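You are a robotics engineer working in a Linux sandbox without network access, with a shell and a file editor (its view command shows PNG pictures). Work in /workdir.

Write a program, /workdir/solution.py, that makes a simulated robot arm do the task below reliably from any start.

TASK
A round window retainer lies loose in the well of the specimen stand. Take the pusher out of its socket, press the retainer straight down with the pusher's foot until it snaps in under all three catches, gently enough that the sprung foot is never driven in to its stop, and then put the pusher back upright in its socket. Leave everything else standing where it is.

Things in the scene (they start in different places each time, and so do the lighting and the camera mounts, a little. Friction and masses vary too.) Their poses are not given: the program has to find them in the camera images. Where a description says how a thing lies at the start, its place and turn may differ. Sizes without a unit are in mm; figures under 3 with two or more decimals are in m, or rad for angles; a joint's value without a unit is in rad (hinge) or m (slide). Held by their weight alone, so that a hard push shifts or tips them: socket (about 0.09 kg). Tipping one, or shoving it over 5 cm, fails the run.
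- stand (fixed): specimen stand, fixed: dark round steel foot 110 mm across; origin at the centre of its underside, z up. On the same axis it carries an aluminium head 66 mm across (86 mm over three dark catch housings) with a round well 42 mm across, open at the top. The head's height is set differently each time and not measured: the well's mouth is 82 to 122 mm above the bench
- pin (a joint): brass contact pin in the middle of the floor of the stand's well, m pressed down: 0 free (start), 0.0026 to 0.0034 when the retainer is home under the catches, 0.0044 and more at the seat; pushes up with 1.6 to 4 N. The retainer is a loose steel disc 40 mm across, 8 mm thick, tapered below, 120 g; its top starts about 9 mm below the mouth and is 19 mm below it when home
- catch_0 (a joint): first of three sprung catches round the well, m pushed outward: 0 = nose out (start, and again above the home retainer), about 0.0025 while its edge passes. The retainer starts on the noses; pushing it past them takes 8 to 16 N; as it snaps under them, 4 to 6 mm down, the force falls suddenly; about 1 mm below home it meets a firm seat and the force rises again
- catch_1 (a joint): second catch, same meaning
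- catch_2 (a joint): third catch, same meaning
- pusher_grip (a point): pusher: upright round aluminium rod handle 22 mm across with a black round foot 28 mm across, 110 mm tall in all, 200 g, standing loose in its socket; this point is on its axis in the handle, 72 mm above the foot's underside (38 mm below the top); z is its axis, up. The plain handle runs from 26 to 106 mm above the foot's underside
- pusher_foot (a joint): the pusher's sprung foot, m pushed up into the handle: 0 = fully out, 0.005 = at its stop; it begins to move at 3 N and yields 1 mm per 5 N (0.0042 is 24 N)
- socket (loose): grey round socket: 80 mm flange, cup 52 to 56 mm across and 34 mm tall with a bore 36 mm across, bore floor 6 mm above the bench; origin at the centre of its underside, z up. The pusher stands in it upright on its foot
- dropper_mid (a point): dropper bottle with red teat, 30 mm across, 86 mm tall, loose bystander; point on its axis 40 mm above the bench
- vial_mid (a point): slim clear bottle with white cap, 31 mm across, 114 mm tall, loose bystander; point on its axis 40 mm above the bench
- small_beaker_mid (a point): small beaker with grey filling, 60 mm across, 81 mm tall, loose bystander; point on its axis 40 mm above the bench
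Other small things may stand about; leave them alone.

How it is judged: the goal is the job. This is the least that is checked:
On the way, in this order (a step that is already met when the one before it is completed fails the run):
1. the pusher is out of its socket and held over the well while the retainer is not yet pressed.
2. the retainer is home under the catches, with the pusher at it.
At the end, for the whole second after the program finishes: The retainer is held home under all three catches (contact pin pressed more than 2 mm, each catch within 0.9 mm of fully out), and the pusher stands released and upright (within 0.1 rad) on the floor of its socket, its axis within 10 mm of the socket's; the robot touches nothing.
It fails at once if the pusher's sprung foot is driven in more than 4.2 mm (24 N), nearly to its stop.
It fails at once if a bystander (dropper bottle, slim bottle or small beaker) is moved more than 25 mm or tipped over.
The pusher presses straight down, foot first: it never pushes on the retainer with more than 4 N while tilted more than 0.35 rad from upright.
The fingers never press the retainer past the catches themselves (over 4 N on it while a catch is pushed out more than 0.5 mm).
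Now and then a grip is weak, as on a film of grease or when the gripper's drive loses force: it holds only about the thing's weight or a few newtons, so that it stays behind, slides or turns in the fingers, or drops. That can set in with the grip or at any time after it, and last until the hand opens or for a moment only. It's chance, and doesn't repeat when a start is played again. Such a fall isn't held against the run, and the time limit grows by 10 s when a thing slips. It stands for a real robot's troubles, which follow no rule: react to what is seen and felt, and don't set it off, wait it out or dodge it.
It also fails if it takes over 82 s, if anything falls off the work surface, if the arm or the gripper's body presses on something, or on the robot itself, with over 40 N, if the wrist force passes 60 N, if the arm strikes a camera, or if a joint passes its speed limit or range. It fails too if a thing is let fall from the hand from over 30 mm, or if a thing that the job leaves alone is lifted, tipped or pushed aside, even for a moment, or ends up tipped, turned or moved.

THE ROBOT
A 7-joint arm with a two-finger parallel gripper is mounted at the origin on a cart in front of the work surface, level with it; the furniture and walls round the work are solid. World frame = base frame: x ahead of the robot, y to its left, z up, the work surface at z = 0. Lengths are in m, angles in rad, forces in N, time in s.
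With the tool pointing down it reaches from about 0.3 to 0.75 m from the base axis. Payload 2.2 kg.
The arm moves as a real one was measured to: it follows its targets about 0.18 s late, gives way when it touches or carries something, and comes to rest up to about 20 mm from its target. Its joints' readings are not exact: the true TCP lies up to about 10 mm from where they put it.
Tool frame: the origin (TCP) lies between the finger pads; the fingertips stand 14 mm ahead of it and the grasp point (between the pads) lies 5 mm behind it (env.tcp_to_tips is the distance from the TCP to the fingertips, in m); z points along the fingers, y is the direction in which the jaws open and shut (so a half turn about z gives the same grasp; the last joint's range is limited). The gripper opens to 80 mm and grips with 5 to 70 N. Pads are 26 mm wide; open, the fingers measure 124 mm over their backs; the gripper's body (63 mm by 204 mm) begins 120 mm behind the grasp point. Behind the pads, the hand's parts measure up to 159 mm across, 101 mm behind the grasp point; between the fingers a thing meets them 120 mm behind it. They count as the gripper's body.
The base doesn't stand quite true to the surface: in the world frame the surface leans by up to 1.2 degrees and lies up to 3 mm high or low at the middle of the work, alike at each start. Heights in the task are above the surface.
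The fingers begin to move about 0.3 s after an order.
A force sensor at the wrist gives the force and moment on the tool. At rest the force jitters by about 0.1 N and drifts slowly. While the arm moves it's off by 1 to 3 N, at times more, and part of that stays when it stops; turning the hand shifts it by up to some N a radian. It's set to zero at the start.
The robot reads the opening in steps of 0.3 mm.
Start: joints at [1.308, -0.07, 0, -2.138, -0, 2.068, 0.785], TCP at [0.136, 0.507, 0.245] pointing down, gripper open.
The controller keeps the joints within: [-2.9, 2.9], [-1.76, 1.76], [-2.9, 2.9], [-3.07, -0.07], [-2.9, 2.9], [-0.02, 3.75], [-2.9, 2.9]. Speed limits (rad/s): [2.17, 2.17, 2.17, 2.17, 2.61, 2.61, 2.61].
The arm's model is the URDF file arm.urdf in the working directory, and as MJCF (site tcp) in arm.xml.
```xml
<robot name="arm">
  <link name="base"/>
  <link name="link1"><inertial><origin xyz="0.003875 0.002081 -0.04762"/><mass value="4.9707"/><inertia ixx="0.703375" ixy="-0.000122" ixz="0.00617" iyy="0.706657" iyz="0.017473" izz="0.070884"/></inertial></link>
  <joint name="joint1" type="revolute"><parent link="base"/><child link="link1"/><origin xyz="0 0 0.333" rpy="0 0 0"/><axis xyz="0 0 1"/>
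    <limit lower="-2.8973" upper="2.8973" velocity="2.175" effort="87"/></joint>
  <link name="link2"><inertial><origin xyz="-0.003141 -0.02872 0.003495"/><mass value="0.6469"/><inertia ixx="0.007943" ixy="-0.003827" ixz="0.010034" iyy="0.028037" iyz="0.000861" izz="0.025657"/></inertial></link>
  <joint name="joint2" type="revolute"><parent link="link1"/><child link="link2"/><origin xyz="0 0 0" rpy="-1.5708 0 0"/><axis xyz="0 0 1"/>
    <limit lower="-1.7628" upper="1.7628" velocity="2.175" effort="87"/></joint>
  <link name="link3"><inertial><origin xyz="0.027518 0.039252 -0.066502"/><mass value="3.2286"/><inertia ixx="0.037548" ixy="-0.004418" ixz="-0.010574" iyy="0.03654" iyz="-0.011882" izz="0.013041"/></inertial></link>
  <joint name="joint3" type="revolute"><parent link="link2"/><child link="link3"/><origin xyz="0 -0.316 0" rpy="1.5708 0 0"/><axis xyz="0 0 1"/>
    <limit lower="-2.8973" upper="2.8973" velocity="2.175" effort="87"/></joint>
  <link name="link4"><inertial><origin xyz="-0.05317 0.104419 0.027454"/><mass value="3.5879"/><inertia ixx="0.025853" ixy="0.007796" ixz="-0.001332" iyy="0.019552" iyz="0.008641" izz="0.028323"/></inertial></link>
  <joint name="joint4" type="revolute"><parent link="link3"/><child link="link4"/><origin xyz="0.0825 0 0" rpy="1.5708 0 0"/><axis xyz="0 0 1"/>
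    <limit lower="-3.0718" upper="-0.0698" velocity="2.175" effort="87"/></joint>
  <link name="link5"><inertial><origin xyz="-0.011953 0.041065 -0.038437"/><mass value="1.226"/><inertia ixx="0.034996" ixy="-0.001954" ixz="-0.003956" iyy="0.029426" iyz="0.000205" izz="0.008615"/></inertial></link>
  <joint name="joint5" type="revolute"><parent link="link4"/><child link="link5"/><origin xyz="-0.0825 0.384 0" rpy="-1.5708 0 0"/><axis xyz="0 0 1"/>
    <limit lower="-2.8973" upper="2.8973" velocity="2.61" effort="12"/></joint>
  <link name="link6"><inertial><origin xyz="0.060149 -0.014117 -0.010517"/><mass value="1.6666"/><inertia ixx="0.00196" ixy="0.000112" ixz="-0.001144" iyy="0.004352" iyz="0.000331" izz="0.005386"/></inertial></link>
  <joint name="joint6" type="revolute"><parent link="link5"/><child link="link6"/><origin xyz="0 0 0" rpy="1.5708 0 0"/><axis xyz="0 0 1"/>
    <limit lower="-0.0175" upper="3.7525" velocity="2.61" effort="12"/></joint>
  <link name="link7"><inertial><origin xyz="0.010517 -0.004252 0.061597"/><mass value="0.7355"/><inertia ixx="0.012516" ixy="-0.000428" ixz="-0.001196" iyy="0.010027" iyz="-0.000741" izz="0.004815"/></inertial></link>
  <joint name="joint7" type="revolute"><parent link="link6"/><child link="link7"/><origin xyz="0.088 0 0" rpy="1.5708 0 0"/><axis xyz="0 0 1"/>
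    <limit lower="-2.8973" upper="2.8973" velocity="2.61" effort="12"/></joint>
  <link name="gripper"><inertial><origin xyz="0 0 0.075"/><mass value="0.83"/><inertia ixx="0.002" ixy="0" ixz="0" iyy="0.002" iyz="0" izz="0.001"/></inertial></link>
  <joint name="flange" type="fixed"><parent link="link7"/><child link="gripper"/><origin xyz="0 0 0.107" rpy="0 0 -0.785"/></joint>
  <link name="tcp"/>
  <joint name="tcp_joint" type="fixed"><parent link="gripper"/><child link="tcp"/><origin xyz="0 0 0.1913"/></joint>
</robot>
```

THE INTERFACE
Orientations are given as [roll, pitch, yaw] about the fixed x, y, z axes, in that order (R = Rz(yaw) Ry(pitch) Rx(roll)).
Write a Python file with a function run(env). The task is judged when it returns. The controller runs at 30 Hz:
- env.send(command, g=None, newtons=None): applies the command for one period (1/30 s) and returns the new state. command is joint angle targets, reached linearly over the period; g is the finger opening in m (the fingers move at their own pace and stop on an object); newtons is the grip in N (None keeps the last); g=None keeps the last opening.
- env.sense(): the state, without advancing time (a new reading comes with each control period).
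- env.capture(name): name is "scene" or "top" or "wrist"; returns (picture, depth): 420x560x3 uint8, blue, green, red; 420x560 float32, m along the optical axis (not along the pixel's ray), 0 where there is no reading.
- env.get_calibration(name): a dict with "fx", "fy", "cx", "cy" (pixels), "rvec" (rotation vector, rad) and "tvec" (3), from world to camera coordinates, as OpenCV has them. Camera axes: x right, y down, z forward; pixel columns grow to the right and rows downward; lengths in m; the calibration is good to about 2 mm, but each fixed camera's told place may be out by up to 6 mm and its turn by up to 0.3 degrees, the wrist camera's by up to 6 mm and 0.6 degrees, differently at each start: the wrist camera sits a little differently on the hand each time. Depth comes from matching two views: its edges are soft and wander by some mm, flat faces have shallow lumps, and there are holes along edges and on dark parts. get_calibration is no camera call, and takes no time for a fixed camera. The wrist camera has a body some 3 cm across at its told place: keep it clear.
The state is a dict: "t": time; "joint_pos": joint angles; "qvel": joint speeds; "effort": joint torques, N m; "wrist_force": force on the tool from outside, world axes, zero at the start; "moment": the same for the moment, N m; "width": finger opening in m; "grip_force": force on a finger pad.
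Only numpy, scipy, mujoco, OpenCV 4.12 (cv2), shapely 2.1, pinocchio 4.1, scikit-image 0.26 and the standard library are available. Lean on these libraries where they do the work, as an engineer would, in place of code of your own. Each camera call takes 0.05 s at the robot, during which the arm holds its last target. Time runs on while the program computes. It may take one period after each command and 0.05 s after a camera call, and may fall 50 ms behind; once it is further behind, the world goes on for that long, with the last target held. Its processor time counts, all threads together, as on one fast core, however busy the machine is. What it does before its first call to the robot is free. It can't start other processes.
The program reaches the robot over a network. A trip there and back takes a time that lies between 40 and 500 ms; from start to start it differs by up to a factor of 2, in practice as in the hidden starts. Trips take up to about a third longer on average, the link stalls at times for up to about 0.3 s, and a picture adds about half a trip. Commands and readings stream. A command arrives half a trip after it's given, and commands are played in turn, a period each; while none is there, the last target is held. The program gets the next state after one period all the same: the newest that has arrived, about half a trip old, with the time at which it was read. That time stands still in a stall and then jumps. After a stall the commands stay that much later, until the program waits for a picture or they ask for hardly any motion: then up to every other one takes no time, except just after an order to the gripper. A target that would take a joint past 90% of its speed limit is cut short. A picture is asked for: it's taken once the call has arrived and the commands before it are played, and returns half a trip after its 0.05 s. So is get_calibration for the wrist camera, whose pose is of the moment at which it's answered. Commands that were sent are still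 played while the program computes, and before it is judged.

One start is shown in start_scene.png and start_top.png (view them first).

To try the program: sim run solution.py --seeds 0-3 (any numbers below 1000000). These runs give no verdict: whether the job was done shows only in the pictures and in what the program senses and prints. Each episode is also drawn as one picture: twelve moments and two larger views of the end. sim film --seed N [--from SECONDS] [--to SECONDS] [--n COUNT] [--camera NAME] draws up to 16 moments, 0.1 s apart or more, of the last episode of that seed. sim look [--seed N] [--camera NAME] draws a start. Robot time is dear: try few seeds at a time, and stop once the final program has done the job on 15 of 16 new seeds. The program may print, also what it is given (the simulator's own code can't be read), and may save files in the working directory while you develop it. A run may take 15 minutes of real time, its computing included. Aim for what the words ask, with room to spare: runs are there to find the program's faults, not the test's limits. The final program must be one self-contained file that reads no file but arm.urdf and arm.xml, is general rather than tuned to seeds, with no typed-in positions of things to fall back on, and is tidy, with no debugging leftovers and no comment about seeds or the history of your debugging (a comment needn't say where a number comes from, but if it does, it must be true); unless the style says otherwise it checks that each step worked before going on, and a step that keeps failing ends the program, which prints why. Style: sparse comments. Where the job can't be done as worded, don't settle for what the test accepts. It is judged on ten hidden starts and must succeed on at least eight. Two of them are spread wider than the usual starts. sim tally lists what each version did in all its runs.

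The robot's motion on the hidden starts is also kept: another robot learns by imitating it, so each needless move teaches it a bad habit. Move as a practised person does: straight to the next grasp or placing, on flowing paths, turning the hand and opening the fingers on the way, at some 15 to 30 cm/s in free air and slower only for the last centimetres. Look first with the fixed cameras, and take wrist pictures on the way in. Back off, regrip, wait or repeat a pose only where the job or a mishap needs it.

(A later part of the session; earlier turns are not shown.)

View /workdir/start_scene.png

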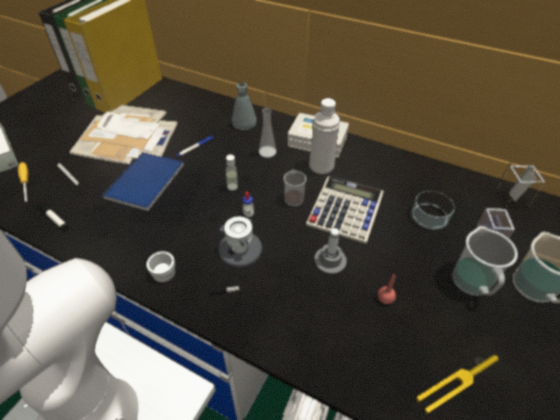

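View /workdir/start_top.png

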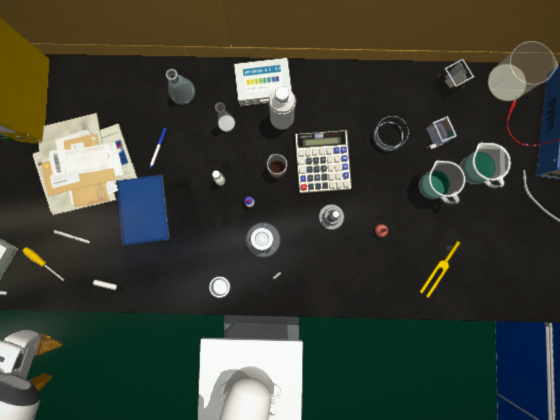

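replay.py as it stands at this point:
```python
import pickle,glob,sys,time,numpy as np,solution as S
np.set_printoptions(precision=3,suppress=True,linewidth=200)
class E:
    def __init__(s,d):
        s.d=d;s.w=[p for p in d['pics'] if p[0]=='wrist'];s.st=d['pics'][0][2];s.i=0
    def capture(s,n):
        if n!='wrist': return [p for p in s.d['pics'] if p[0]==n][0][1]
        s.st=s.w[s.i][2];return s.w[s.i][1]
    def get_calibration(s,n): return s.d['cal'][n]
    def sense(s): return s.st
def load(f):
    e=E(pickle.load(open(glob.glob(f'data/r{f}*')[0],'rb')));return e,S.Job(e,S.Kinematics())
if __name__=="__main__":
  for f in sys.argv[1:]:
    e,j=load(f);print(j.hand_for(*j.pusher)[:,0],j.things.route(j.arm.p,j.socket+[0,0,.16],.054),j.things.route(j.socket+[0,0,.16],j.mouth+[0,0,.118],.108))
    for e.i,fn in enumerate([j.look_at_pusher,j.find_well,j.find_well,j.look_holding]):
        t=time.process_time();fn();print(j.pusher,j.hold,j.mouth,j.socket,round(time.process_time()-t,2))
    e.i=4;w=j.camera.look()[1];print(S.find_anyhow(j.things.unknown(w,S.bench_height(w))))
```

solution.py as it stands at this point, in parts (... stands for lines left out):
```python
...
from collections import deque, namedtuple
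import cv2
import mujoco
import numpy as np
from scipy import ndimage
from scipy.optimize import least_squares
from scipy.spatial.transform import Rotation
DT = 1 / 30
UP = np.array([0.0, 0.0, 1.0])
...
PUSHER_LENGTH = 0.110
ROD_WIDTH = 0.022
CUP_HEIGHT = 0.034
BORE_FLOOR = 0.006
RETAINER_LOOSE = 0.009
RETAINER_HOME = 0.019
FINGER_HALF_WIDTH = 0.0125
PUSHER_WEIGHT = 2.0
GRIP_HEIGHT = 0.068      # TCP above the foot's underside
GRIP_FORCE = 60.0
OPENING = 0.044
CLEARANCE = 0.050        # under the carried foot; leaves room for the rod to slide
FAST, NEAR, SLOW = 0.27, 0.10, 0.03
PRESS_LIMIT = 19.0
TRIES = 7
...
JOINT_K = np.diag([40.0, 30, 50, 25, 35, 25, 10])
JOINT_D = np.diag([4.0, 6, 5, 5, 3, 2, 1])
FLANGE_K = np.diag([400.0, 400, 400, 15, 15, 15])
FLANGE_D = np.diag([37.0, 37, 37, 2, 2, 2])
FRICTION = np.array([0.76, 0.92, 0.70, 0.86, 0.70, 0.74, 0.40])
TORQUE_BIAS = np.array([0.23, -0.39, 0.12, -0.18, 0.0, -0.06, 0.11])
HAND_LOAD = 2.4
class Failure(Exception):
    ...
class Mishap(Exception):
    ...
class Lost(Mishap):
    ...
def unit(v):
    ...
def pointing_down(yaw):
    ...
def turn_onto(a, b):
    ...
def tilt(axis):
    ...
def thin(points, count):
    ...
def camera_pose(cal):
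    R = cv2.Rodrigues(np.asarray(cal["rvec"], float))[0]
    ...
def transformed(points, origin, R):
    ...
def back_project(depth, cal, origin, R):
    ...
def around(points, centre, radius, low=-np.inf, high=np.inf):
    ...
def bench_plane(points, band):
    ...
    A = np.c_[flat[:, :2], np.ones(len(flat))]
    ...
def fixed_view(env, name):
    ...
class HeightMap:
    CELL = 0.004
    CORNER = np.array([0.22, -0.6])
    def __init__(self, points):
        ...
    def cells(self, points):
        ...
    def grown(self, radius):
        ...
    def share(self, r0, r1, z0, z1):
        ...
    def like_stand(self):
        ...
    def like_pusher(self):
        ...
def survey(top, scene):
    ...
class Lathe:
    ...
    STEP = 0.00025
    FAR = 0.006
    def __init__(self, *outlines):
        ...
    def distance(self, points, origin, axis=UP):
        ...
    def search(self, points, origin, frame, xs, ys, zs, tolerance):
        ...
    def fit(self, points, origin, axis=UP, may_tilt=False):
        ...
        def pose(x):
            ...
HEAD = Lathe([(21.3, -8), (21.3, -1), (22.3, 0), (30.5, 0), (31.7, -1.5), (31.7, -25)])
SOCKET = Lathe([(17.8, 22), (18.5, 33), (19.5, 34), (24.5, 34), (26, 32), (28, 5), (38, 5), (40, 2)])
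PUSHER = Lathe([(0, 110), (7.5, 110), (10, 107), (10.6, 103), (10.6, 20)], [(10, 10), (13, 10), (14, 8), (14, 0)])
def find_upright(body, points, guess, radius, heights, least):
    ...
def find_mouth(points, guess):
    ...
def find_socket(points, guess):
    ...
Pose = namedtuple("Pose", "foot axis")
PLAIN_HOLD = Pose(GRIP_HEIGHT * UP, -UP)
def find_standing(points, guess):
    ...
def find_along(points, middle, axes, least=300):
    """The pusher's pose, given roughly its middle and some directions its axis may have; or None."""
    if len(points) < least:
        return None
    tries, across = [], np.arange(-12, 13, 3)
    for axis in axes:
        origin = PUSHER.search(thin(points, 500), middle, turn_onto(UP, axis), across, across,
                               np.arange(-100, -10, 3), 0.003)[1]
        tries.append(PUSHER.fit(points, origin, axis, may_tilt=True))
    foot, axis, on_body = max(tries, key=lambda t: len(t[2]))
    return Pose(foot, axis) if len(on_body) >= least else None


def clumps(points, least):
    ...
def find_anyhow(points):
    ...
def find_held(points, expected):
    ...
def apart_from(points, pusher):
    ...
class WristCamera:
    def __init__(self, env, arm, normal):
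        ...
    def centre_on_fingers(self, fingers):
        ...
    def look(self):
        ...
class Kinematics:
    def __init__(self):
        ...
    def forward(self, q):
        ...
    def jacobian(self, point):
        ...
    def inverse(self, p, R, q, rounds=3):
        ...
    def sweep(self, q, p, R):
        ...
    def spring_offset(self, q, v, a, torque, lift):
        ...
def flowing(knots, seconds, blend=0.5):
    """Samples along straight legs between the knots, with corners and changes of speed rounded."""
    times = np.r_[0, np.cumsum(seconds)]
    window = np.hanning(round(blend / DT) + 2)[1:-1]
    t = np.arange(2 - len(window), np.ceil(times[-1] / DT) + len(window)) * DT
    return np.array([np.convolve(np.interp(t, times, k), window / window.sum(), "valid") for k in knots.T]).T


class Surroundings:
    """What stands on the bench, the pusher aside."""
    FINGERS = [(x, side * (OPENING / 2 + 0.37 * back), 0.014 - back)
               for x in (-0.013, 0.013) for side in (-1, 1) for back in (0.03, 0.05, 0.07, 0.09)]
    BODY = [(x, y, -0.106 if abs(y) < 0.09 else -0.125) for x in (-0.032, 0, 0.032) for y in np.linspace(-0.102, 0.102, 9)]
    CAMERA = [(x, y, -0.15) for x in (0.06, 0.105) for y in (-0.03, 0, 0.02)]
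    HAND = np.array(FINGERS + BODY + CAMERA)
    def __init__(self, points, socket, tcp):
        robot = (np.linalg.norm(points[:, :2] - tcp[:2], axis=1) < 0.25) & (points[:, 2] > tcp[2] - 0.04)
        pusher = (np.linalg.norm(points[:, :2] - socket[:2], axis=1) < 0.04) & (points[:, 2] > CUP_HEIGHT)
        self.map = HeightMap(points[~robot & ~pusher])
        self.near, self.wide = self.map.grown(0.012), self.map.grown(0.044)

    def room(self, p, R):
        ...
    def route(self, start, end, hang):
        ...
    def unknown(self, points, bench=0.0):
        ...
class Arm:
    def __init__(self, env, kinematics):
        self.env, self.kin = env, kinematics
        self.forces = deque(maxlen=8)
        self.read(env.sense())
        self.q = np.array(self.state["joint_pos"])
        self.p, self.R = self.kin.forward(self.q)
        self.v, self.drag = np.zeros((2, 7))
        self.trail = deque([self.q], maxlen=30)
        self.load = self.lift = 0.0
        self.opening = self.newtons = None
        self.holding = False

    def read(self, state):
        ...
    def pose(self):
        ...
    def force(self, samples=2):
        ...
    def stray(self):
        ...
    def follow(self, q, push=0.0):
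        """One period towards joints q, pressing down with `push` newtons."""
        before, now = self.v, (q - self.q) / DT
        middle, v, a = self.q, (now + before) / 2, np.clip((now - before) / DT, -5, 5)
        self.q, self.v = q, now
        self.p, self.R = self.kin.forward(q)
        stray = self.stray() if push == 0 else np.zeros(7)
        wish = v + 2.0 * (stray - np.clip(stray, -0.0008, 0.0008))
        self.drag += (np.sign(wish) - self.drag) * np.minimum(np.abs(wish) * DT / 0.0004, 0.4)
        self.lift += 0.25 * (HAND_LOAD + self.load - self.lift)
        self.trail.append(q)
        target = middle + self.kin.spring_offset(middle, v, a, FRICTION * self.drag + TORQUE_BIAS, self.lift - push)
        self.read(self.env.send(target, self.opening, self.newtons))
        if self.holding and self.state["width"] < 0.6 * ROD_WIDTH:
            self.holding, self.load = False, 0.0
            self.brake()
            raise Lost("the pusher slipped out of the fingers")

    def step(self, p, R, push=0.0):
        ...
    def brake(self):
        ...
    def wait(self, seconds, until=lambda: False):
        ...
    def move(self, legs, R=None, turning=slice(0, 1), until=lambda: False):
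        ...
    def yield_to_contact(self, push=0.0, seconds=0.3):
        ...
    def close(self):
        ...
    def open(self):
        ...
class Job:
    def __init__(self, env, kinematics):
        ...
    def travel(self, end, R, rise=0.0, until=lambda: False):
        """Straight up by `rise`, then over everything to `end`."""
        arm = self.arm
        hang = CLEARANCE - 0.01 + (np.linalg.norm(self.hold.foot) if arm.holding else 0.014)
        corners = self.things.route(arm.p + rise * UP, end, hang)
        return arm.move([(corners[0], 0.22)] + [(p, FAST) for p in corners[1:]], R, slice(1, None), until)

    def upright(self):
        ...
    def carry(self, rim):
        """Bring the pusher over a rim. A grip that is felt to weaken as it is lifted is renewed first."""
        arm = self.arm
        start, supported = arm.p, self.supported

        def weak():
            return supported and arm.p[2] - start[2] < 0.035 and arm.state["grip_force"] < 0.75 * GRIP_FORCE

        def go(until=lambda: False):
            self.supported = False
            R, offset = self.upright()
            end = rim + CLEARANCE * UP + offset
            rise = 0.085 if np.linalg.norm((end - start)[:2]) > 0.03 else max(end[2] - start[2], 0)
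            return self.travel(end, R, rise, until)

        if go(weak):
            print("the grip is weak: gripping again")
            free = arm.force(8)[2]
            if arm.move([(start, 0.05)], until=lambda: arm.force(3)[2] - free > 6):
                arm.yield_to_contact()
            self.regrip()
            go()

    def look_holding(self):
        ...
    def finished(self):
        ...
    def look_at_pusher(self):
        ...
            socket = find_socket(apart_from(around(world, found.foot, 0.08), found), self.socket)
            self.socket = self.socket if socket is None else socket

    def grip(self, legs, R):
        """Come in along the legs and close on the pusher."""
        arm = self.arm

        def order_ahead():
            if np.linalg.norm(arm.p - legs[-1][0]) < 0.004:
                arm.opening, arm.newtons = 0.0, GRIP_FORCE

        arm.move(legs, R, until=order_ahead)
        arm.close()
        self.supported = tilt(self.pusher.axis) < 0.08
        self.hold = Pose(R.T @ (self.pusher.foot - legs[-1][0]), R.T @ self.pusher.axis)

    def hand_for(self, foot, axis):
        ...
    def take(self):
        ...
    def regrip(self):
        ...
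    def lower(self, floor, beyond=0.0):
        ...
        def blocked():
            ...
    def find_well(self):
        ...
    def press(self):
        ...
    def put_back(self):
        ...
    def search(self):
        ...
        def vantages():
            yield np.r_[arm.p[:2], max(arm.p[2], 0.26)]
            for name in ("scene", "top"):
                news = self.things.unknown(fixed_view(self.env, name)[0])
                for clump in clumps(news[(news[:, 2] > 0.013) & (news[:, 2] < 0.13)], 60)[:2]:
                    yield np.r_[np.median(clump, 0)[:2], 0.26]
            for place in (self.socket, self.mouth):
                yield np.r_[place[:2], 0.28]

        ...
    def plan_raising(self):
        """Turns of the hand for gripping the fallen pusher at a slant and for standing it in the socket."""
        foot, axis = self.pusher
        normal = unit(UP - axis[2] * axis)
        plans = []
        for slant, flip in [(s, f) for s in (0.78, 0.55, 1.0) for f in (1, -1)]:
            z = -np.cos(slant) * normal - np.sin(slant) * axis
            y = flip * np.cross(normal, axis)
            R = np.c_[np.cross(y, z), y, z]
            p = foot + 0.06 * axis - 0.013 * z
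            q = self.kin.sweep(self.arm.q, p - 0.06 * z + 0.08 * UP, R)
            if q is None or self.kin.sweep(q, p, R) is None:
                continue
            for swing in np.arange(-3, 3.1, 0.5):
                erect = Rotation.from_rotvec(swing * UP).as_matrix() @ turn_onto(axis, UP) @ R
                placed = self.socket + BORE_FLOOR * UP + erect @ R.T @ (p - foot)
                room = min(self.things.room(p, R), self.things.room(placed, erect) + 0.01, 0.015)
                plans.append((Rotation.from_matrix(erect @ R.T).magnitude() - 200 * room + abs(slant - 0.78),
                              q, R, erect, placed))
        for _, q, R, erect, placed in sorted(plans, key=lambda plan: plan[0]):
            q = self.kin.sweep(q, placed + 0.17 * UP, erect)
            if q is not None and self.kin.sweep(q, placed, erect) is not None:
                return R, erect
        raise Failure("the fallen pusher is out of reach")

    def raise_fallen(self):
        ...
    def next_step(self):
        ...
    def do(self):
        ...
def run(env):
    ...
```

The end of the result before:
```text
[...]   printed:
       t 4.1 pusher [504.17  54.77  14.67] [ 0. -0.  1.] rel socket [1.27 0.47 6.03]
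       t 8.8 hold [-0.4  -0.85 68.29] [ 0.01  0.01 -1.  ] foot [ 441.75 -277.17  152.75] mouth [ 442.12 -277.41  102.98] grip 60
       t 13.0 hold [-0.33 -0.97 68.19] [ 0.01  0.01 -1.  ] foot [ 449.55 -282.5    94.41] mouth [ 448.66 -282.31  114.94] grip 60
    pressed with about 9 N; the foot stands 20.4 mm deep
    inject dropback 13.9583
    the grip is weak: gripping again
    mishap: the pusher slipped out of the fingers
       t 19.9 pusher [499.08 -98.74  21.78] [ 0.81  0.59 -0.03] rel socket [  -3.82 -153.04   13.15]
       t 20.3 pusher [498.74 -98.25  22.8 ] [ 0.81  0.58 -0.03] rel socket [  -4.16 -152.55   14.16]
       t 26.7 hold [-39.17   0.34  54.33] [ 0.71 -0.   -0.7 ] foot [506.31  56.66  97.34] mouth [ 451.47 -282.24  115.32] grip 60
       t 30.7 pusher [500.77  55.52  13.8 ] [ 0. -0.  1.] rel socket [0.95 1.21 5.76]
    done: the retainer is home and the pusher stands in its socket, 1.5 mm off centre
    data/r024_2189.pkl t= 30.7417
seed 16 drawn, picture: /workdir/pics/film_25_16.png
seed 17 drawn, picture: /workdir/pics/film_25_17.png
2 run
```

```bash
cd /workdir; cat > a12.py <<'E'
from replay import *
import cv2
rows=[]
for f,idx in(('021',[3,4,5,6]),('023',[2,3,3,3])):
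    e,j=load(f);print(f,[(p[0],round(p[2]['t'],1)) for p in e.d['pics']]);j.look_at_pusher();e.i=1;j.find_well()
    rows.append(np.hstack([e.w[min(i,len(e.w)-1)][1][0] for i in idx]))
    for e.i in range(3,min(len(e.w),7)):
        w=j.camera.look()[1];u=j.things.unknown(w,j.camera.bench);print(e.i,j.arm.pose()[0],[(len(c),np.median(c,0),c[:,2].max()) for c in S.clumps(u,300)],S.find_anyhow(u))
cv2.imwrite('w.png',np.vstack(rows))
E
python3 a12.py | sed 's/array//g'
```

View /workdir/w.png

```text
021 [('top', 0.2), ('scene', 0.5), ('wrist', 4.3), ('wrist', 8.4), ('wrist', 13.3), ('wrist', 17.4), ('wrist', 19.7), ('wrist', 24.7), ('wrist', 27.2), ('wrist', 31.4), ('wrist', 35.1)]
3 [ 0.465 -0.106  0.26 ] [(1348, ([0.329, 0.088, 0.05 ], dtype=float32), np.float32(0.054211468)), (1012, ([0.592, 0.069, 0.084], dtype=float32), np.float32(0.09435055))] Pose(foot=([ 0.591,  0.064, -0.018]), axis=([-0.036,  0.041,  0.999]))
4 [0.585 0.068 0.138] [(5473, ([0.593, 0.095, 0.15 ], dtype=float32), np.float32(0.18109034)), (1378, ([0.596, 0.073, 0.082], dtype=float32), np.float32(0.09438866)), (432, ([0.63 , 0.079, 0.019], dtype=float32), np.float32(0.020333977)), (370, ([0.669, 0.013, 0.087], dtype=float32), np.float32(0.09200966))] Pose(foot=([0.589, 0.104, 0.071]), axis=([0.041, 0.001, 0.999]))
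5 [0.596 0.082 0.259] [(2103, ([0.593, 0.097, 0.17 ], dtype=float32), np.float32(0.18511492)), (881, ([0.603, 0.077, 0.088], dtype=float32), np.float32(0.09492847)), (545, ([0.349, 0.098, 0.05 ], dtype=float32), np.float32(0.05509866)), (337, ([0.726, 0.09 , 0.12 ], dtype=float32), np.float32(0.12308669))] Pose(foot=([0.588, 0.103, 0.073]), axis=([0.029, 0.002, 1.   ]))
6 [0.591 0.102 0.228] [(2475, ([0.597, 0.105, 0.176], dtype=float32), np.float32(0.18420586)), (1020, ([ 0.686, -0.046,  0.077], dtype=float32), np.float32(0.0883149)), (903, ([0.61 , 0.086, 0.089], dtype=float32), np.float32(0.09453619)), (390, ([0.66 , 0.299, 0.02 ], dtype=float32), np.float32(0.022517294))] Pose(foot=([0.587, 0.105, 0.073]), axis=([ 0.054, -0.006,  0.999]))
023 [('top', 0.2), ('scene', 0.6), ('wrist', 5.0), ('wrist', 9.2), ('wrist', 14.2), ('wrist', 18.5)]
3 [ 0.535 -0.17   0.26 ] [(2931, ([ 0.585, -0.179,  0.027], dtype=float32), np.float32(0.035599694)), (1259, ([ 0.682, -0.06 ,  0.076], dtype=float32), np.float32(0.08695804))] Pose(foot=([ 0.552, -0.135,  0.019]), axis=([ 0.583, -0.812, -0.024]))
```

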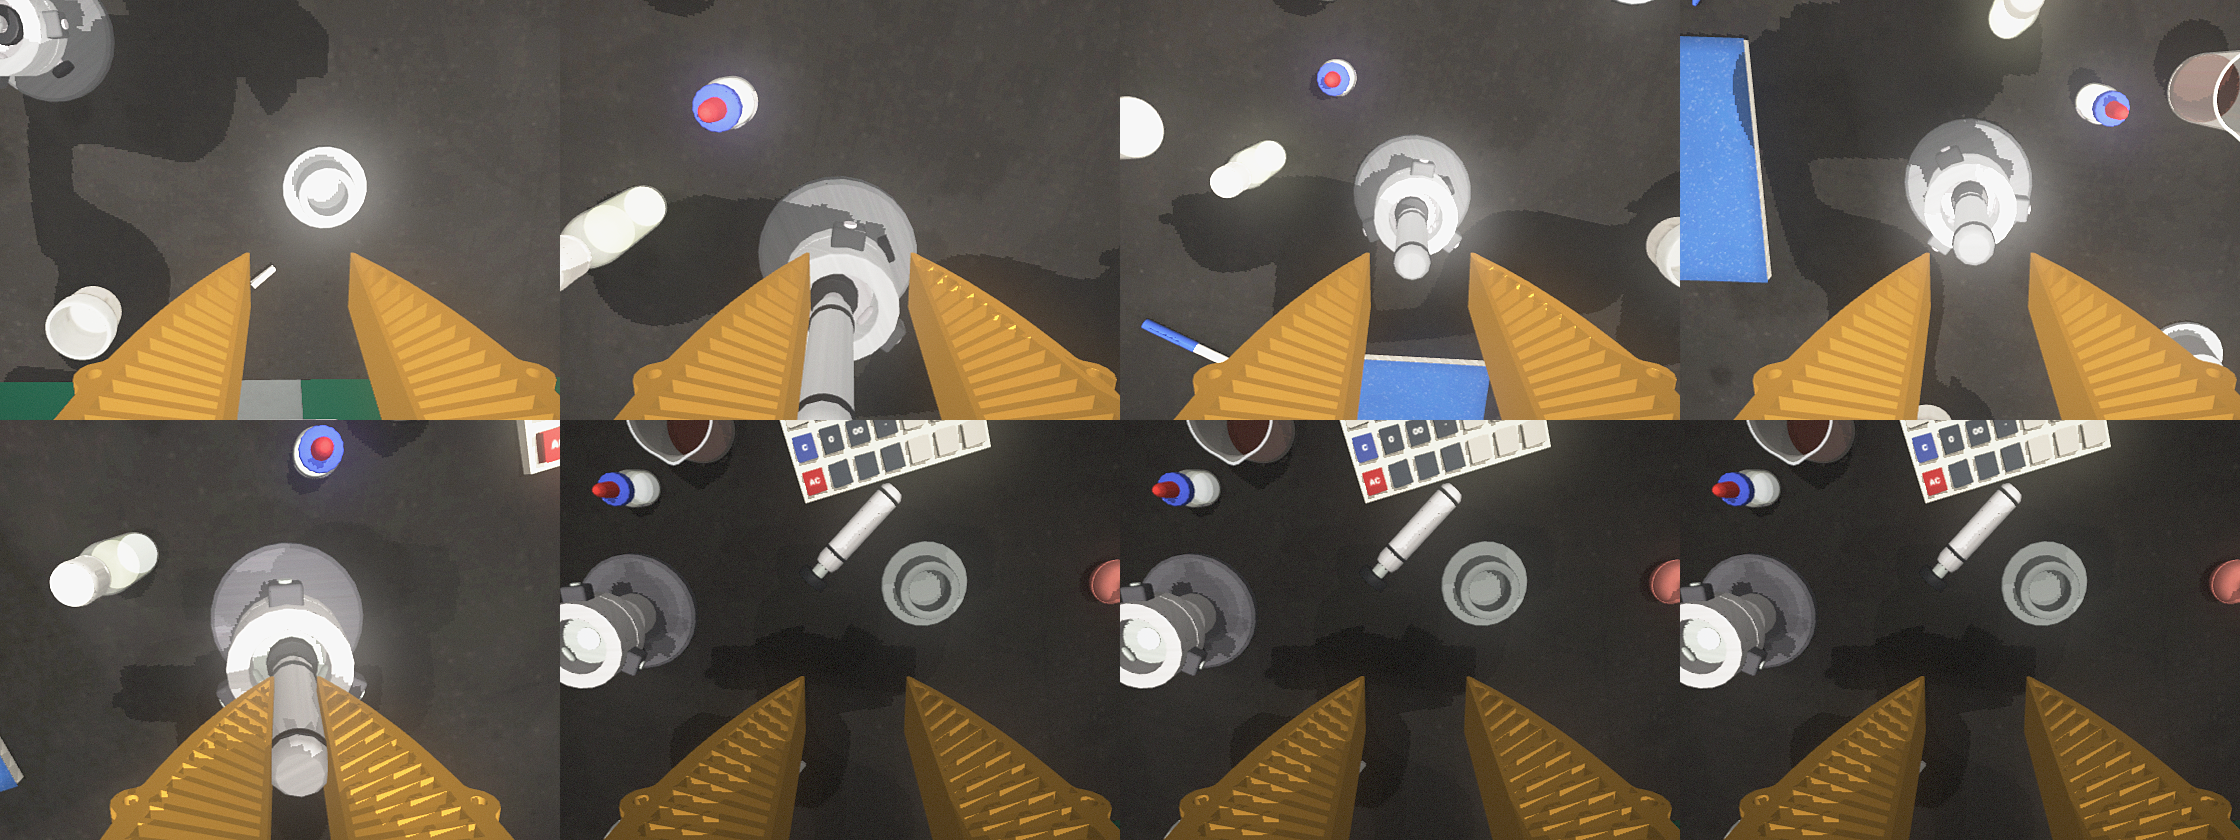

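```bash
cd /workdir; cat > e8.py <<'E'
exec(open("ed.py").read())
rep("arm.p[2] - start[2] < 0.035 and","np.linalg.norm(arm.p - start) < 0.035 and")
rep('''    return Pose(foot, axis) if len(on_body) >= least else None
''','''    if len(on_body) < least:
        return None
    long = np.ptp(np.percentile((on_body - foot) @ axis, [2, 98])) > 0.04
    above_bench = min(foot[2], foot[2] + PUSHER_LENGTH * axis[2]) > -0.01
    beside = np.linalg.norm(np.cross(points - foot, axis), axis=1) < 0.024
    slim = len(on_body) > 0.55 * np.sum(beside & (np.abs((points - foot) @ axis - 0.07) < 0.05))
    return Pose(foot, axis) if long and above_bench and slim else None
''')
rep("self.map.grown(0.012)","self.map.grown(0.016)")
rep('''        if self.holding and self.state["width"] <''','''        if self.holding and self.state["grip_force"] > 1:
            self.last_held = self.pose()[0]
        if self.holding and self.state["width"] <''')
rep("        self.holding = False\n","        self.holding, self.last_held = False, self.p\n")
rep("            yield np.r_[arm.p[:2], max(arm.p[2], 0.26)]\n","            yield np.r_[arm.last_held[:2], max(arm.p[2], 0.26)]\n")
between("        def order_ahead","        arm.close()\n        self.supported",'''        free = arm.force(1)[2]

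        def blocked():
            if np.linalg.norm(arm.p - legs[-1][0]) < 0.004:  # the fingers are slow to start
                arm.opening, arm.newtons = 0.0, GRIP_FORCE
            return arm.force()[2] - free > 10

        arm.last_held = legs[-1][0]
        if arm.move(legs, R, until=blocked):
            arm.yield_to_contact()
            raise Lost("the fingers met something on the way to the pusher")
''')
rep('''        arm = self.arm

        free = arm.force(1)''','''        arm = self.arm
        free = arm.force(1)''')
rep("    HAND = np.array(FINGERS + BODY + CAMERA)","    WRIST = [(0.07 * np.cos(a), 0.07 * np.sin(a), z) for a in np.arange(8) * np.pi / 4 for z in (-0.22, -0.28, -0.34)]\n    HAND = np.array(FINGERS + BODY + CAMERA + WRIST)")
rep("(0.78, 0.55, 1.0)","(0.78, 0.55, 1.0, 0.35)")
rep('''                plans.append((Rotation.from_matrix(erect @ R.T).magnitude() - 200 * room + abs(slant - 0.78),
                              q, R, erect, placed))''','''                if room > -0.015:
                    cost = Rotation.from_matrix(erect @ R.T).magnitude() - 200 * room + 2 * abs(slant - 0.78)
                    plans.append((cost, q, R, erect, placed))''')
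save()
E
python3 e8.py; cat > a13.py <<'E'
from replay import *
import time
for f in ['021','023','014','016','018','019','022','024']:
    e,j=load(f);j.look_at_pusher();o=[]
    for e.i in range(len(e.w)):
        if e.w[e.i][2]['width']<.03: continue
        w=j.camera.look()[1];u=j.things.unknown(w,j.camera.bench);r=S.find_anyhow(u)
        r2=None if r is None or S.tilt(r.axis)>.1 else S.find_standing(w,r.foot)
        print(f,e.i,j.arm.pose()[0],r and (r.foot,r.axis),r2 is not None)
e,j=load('023');j.look_at_pusher();e.i=3;w=j.camera.look()[1];j.pusher=S.find_anyhow(j.things.unknown(w,j.camera.bench));j.arm.q=j.arm.state['joint_pos']
def tr():
    t=time.process_time()
    try: R,E=j.plan_raising();return '%.2f(%.1fs)'%(np.arccos(-R[2,2]),time.process_time()-t)
    except S.Failure: return '   --     '
print(tr())
for x,y in[(.42,-.1),(.5,-.1),(.57,-.1),(.45,.15),(.45,-.35)]:
    j.arm.q=j.kin.inverse(np.array([x,y,.26]),S.pointing_down(-.1),j.arm.q,20);o=[]
    for a in np.arange(8)*np.pi/4:
        ax=np.array([np.cos(a),np.sin(a),-.02]);j.pusher=S.Pose(np.array([x,y,.016])-.055*ax,S.unit(ax));o.append(tr())
    print(x,y,*o)
E
python3 a13.py | sed 's/array//g'
```

```text
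021 0 [ 0.44  -0.13   0.161] (([ 0.445, -0.139,  0.011]), ([ 0.021, -0.01 ,  1.   ])) True
021 3 [ 0.465 -0.106  0.26 ] None False
021 4 [0.585 0.068 0.138] (([0.589, 0.104, 0.071]), ([0.042, 0.002, 0.999])) True
021 5 [0.596 0.082 0.259] (([0.588, 0.103, 0.073]), ([0.029, 0.002, 1.   ])) True
021 6 [0.591 0.102 0.228] (([0.587, 0.105, 0.073]), ([ 0.054, -0.006,  0.999])) True
021 8 [ 0.441 -0.138  0.178] (([ 0.444, -0.139,  0.013]), ([ 0.015, -0.008,  1.   ])) True
023 0 [ 0.526 -0.243  0.162] (([ 0.531, -0.24 ,  0.011]), ([ 0.   , -0.012,  1.   ])) True
023 3 [ 0.535 -0.17   0.26 ] (([ 0.552, -0.135,  0.019]), ([ 0.583, -0.812, -0.023])) False
014 0 [0.519 0.102 0.161] (([0.522, 0.098, 0.013]), ([ 0.014, -0.005,  1.   ])) True
014 1 [ 0.474 -0.074  0.26 ] (([0.522, 0.094, 0.014]), ([ 0.005, -0.015,  1.   ])) True
014 2 [0.524 0.089 0.171] (([0.524, 0.096, 0.013]), ([-0.001,  0.003,  1.   ])) True
014 6 [0.521 0.099 0.179] (([0.522, 0.097, 0.013]), ([ 0.007, -0.003,  1.   ])) True
016 0 [0.528 0.101 0.161] (([0.53 , 0.096, 0.008]), ([ 0.01 , -0.002,  1.   ])) True
016 1 [ 0.522 -0.215  0.26 ] (([ 0.524, -0.069,  0.003]), ([ 0.016, -0.013,  1.   ])) True
016 2 [ 0.525 -0.07   0.158] (([ 0.526, -0.068,  0.001]), ([ 0.003, -0.001,  1.   ])) True
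016 6 [0.53  0.098 0.172] (([0.531, 0.094, 0.009]), ([0.008, 0.006, 1.   ])) True
018 0 [ 0.442 -0.11   0.161] (([ 0.441, -0.115,  0.011]), ([ 0.005, -0.002,  1.   ])) True
018 2 [0.454 0.083 0.26 ] (([0.527, 0.011, 0.019]), ([-0.035, -0.999, -0.027])) False
018 3 [ 0.521 -0.097  0.097] (([0.524, 0.01 , 0.016]), ([-0.031, -0.999, -0.03 ])) False
018 4 [ 0.522 -0.097  0.098] (([0.524, 0.01 , 0.018]), ([-0.029, -0.999, -0.032])) False
018 6 [ 0.444 -0.045  0.148] (([ 0.441, -0.124,  0.011]), ([ 0.006, -0.008,  1.   ])) True
018 7 [ 0.442 -0.126  0.166] (([ 0.438, -0.129,  0.012]), ([ 0.009, -0.003,  1.   ])) True
018 11 [ 0.437 -0.127  0.178] (([ 0.439, -0.127,  0.012]), ([-0.003, -0.009,  1.   ])) True
019 0 [ 0.421 -0.209  0.161] (([ 0.427, -0.219,  0.014]), ([ 0.013, -0.005,  1.   ])) True
019 3 [ 0.425 -0.221  0.26 ] (([ 0.503, -0.075,  0.01 ]), ([ 0.004, -0.02 ,  1.   ])) True
019 4 [ 0.503 -0.078  0.166] (([ 0.506, -0.074,  0.009]), ([-0.002, -0.   ,  1.   ])) True
019 6 [ 0.425 -0.219  0.182] (([ 0.426, -0.221,  0.016]), ([-0.001,  0.002,  1.   ])) True
022 0 [ 0.439 -0.05   0.161] (([ 0.442, -0.059,  0.013]), ([0.022, 0.009, 1.   ])) True
022 2 [ 0.474 -0.268  0.259] (([ 0.534, -0.184,  0.021]), ([-0.012,  1.   , -0.019])) False
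022 3 [ 0.533 -0.076  0.101] (([ 0.539, -0.179,  0.021]), ([-0.016,  1.   , -0.018])) False
022 4 [ 0.533 -0.076  0.101] (([ 0.539, -0.179,  0.021]), ([-0.013,  1.   , -0.018])) False
022 6 [ 0.444 -0.137  0.147] (([ 0.44 , -0.058,  0.011]), ([ 0.009, -0.007,  1.   ])) True
022 7 [ 0.441 -0.059  0.166] (([ 0.443, -0.054,  0.014]), ([ 0.011, -0.   ,  1.   ])) True
022 11 [ 0.442 -0.054  0.18 ] (([ 0.443, -0.057,  0.015]), ([0.017, 0.001, 1.   ])) True
024 0 [0.496 0.061 0.161] (([0.504, 0.055, 0.015]), ([ 0.003, -0.   ,  1.   ])) True
024 3 [ 0.485 -0.054  0.26 ] (([ 0.494, -0.101,  0.023]), ([ 0.813,  0.581, -0.023])) False
024 4 [ 0.582 -0.038  0.102] (([ 0.499, -0.099,  0.022]), ([ 0.807,  0.589, -0.034])) False
024 5 [ 0.582 -0.039  0.102] (([ 0.499, -0.098,  0.023]), ([ 0.812,  0.583, -0.031])) False
024 7 [0.435 0.009 0.15 ] (([0.501, 0.055, 0.014]), ([0.002, 0.001, 1.   ])) True
0.37(0.1s)
0.42 -0.1 0.37(0.1s) 0.37(0.1s) 0.37(0.1s) 0.57(0.1s)    --      0.80(0.1s) 0.80(0.1s) 0.80(0.2s)
0.5 -0.1 0.57(0.1s) 0.37(0.1s) 0.37(0.1s) 0.80(0.1s) 0.80(0.1s) 0.80(0.1s) 0.80(0.1s) 0.80(0.1s)
0.57 -0.1 0.37(0.1s) 0.37(0.1s) 0.37(0.1s) 0.37(0.1s) 0.37(0.1s) 0.80(0.1s) 0.80(0.1s) 0.57(0.1s)
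0.45 0.15 0.37(0.1s) 0.80(0.1s) 0.80(0.1s) 0.80(0.1s)    --      0.80(0.2s) 0.37(0.1s) 0.57(0.1s)
0.45 -0.35 0.37(0.1s) 0.80(0.1s) 0.80(0.1s)    --      0.80(0.1s) 0.80(0.1s) 0.37(0.1s) 0.57(0.1s)
```

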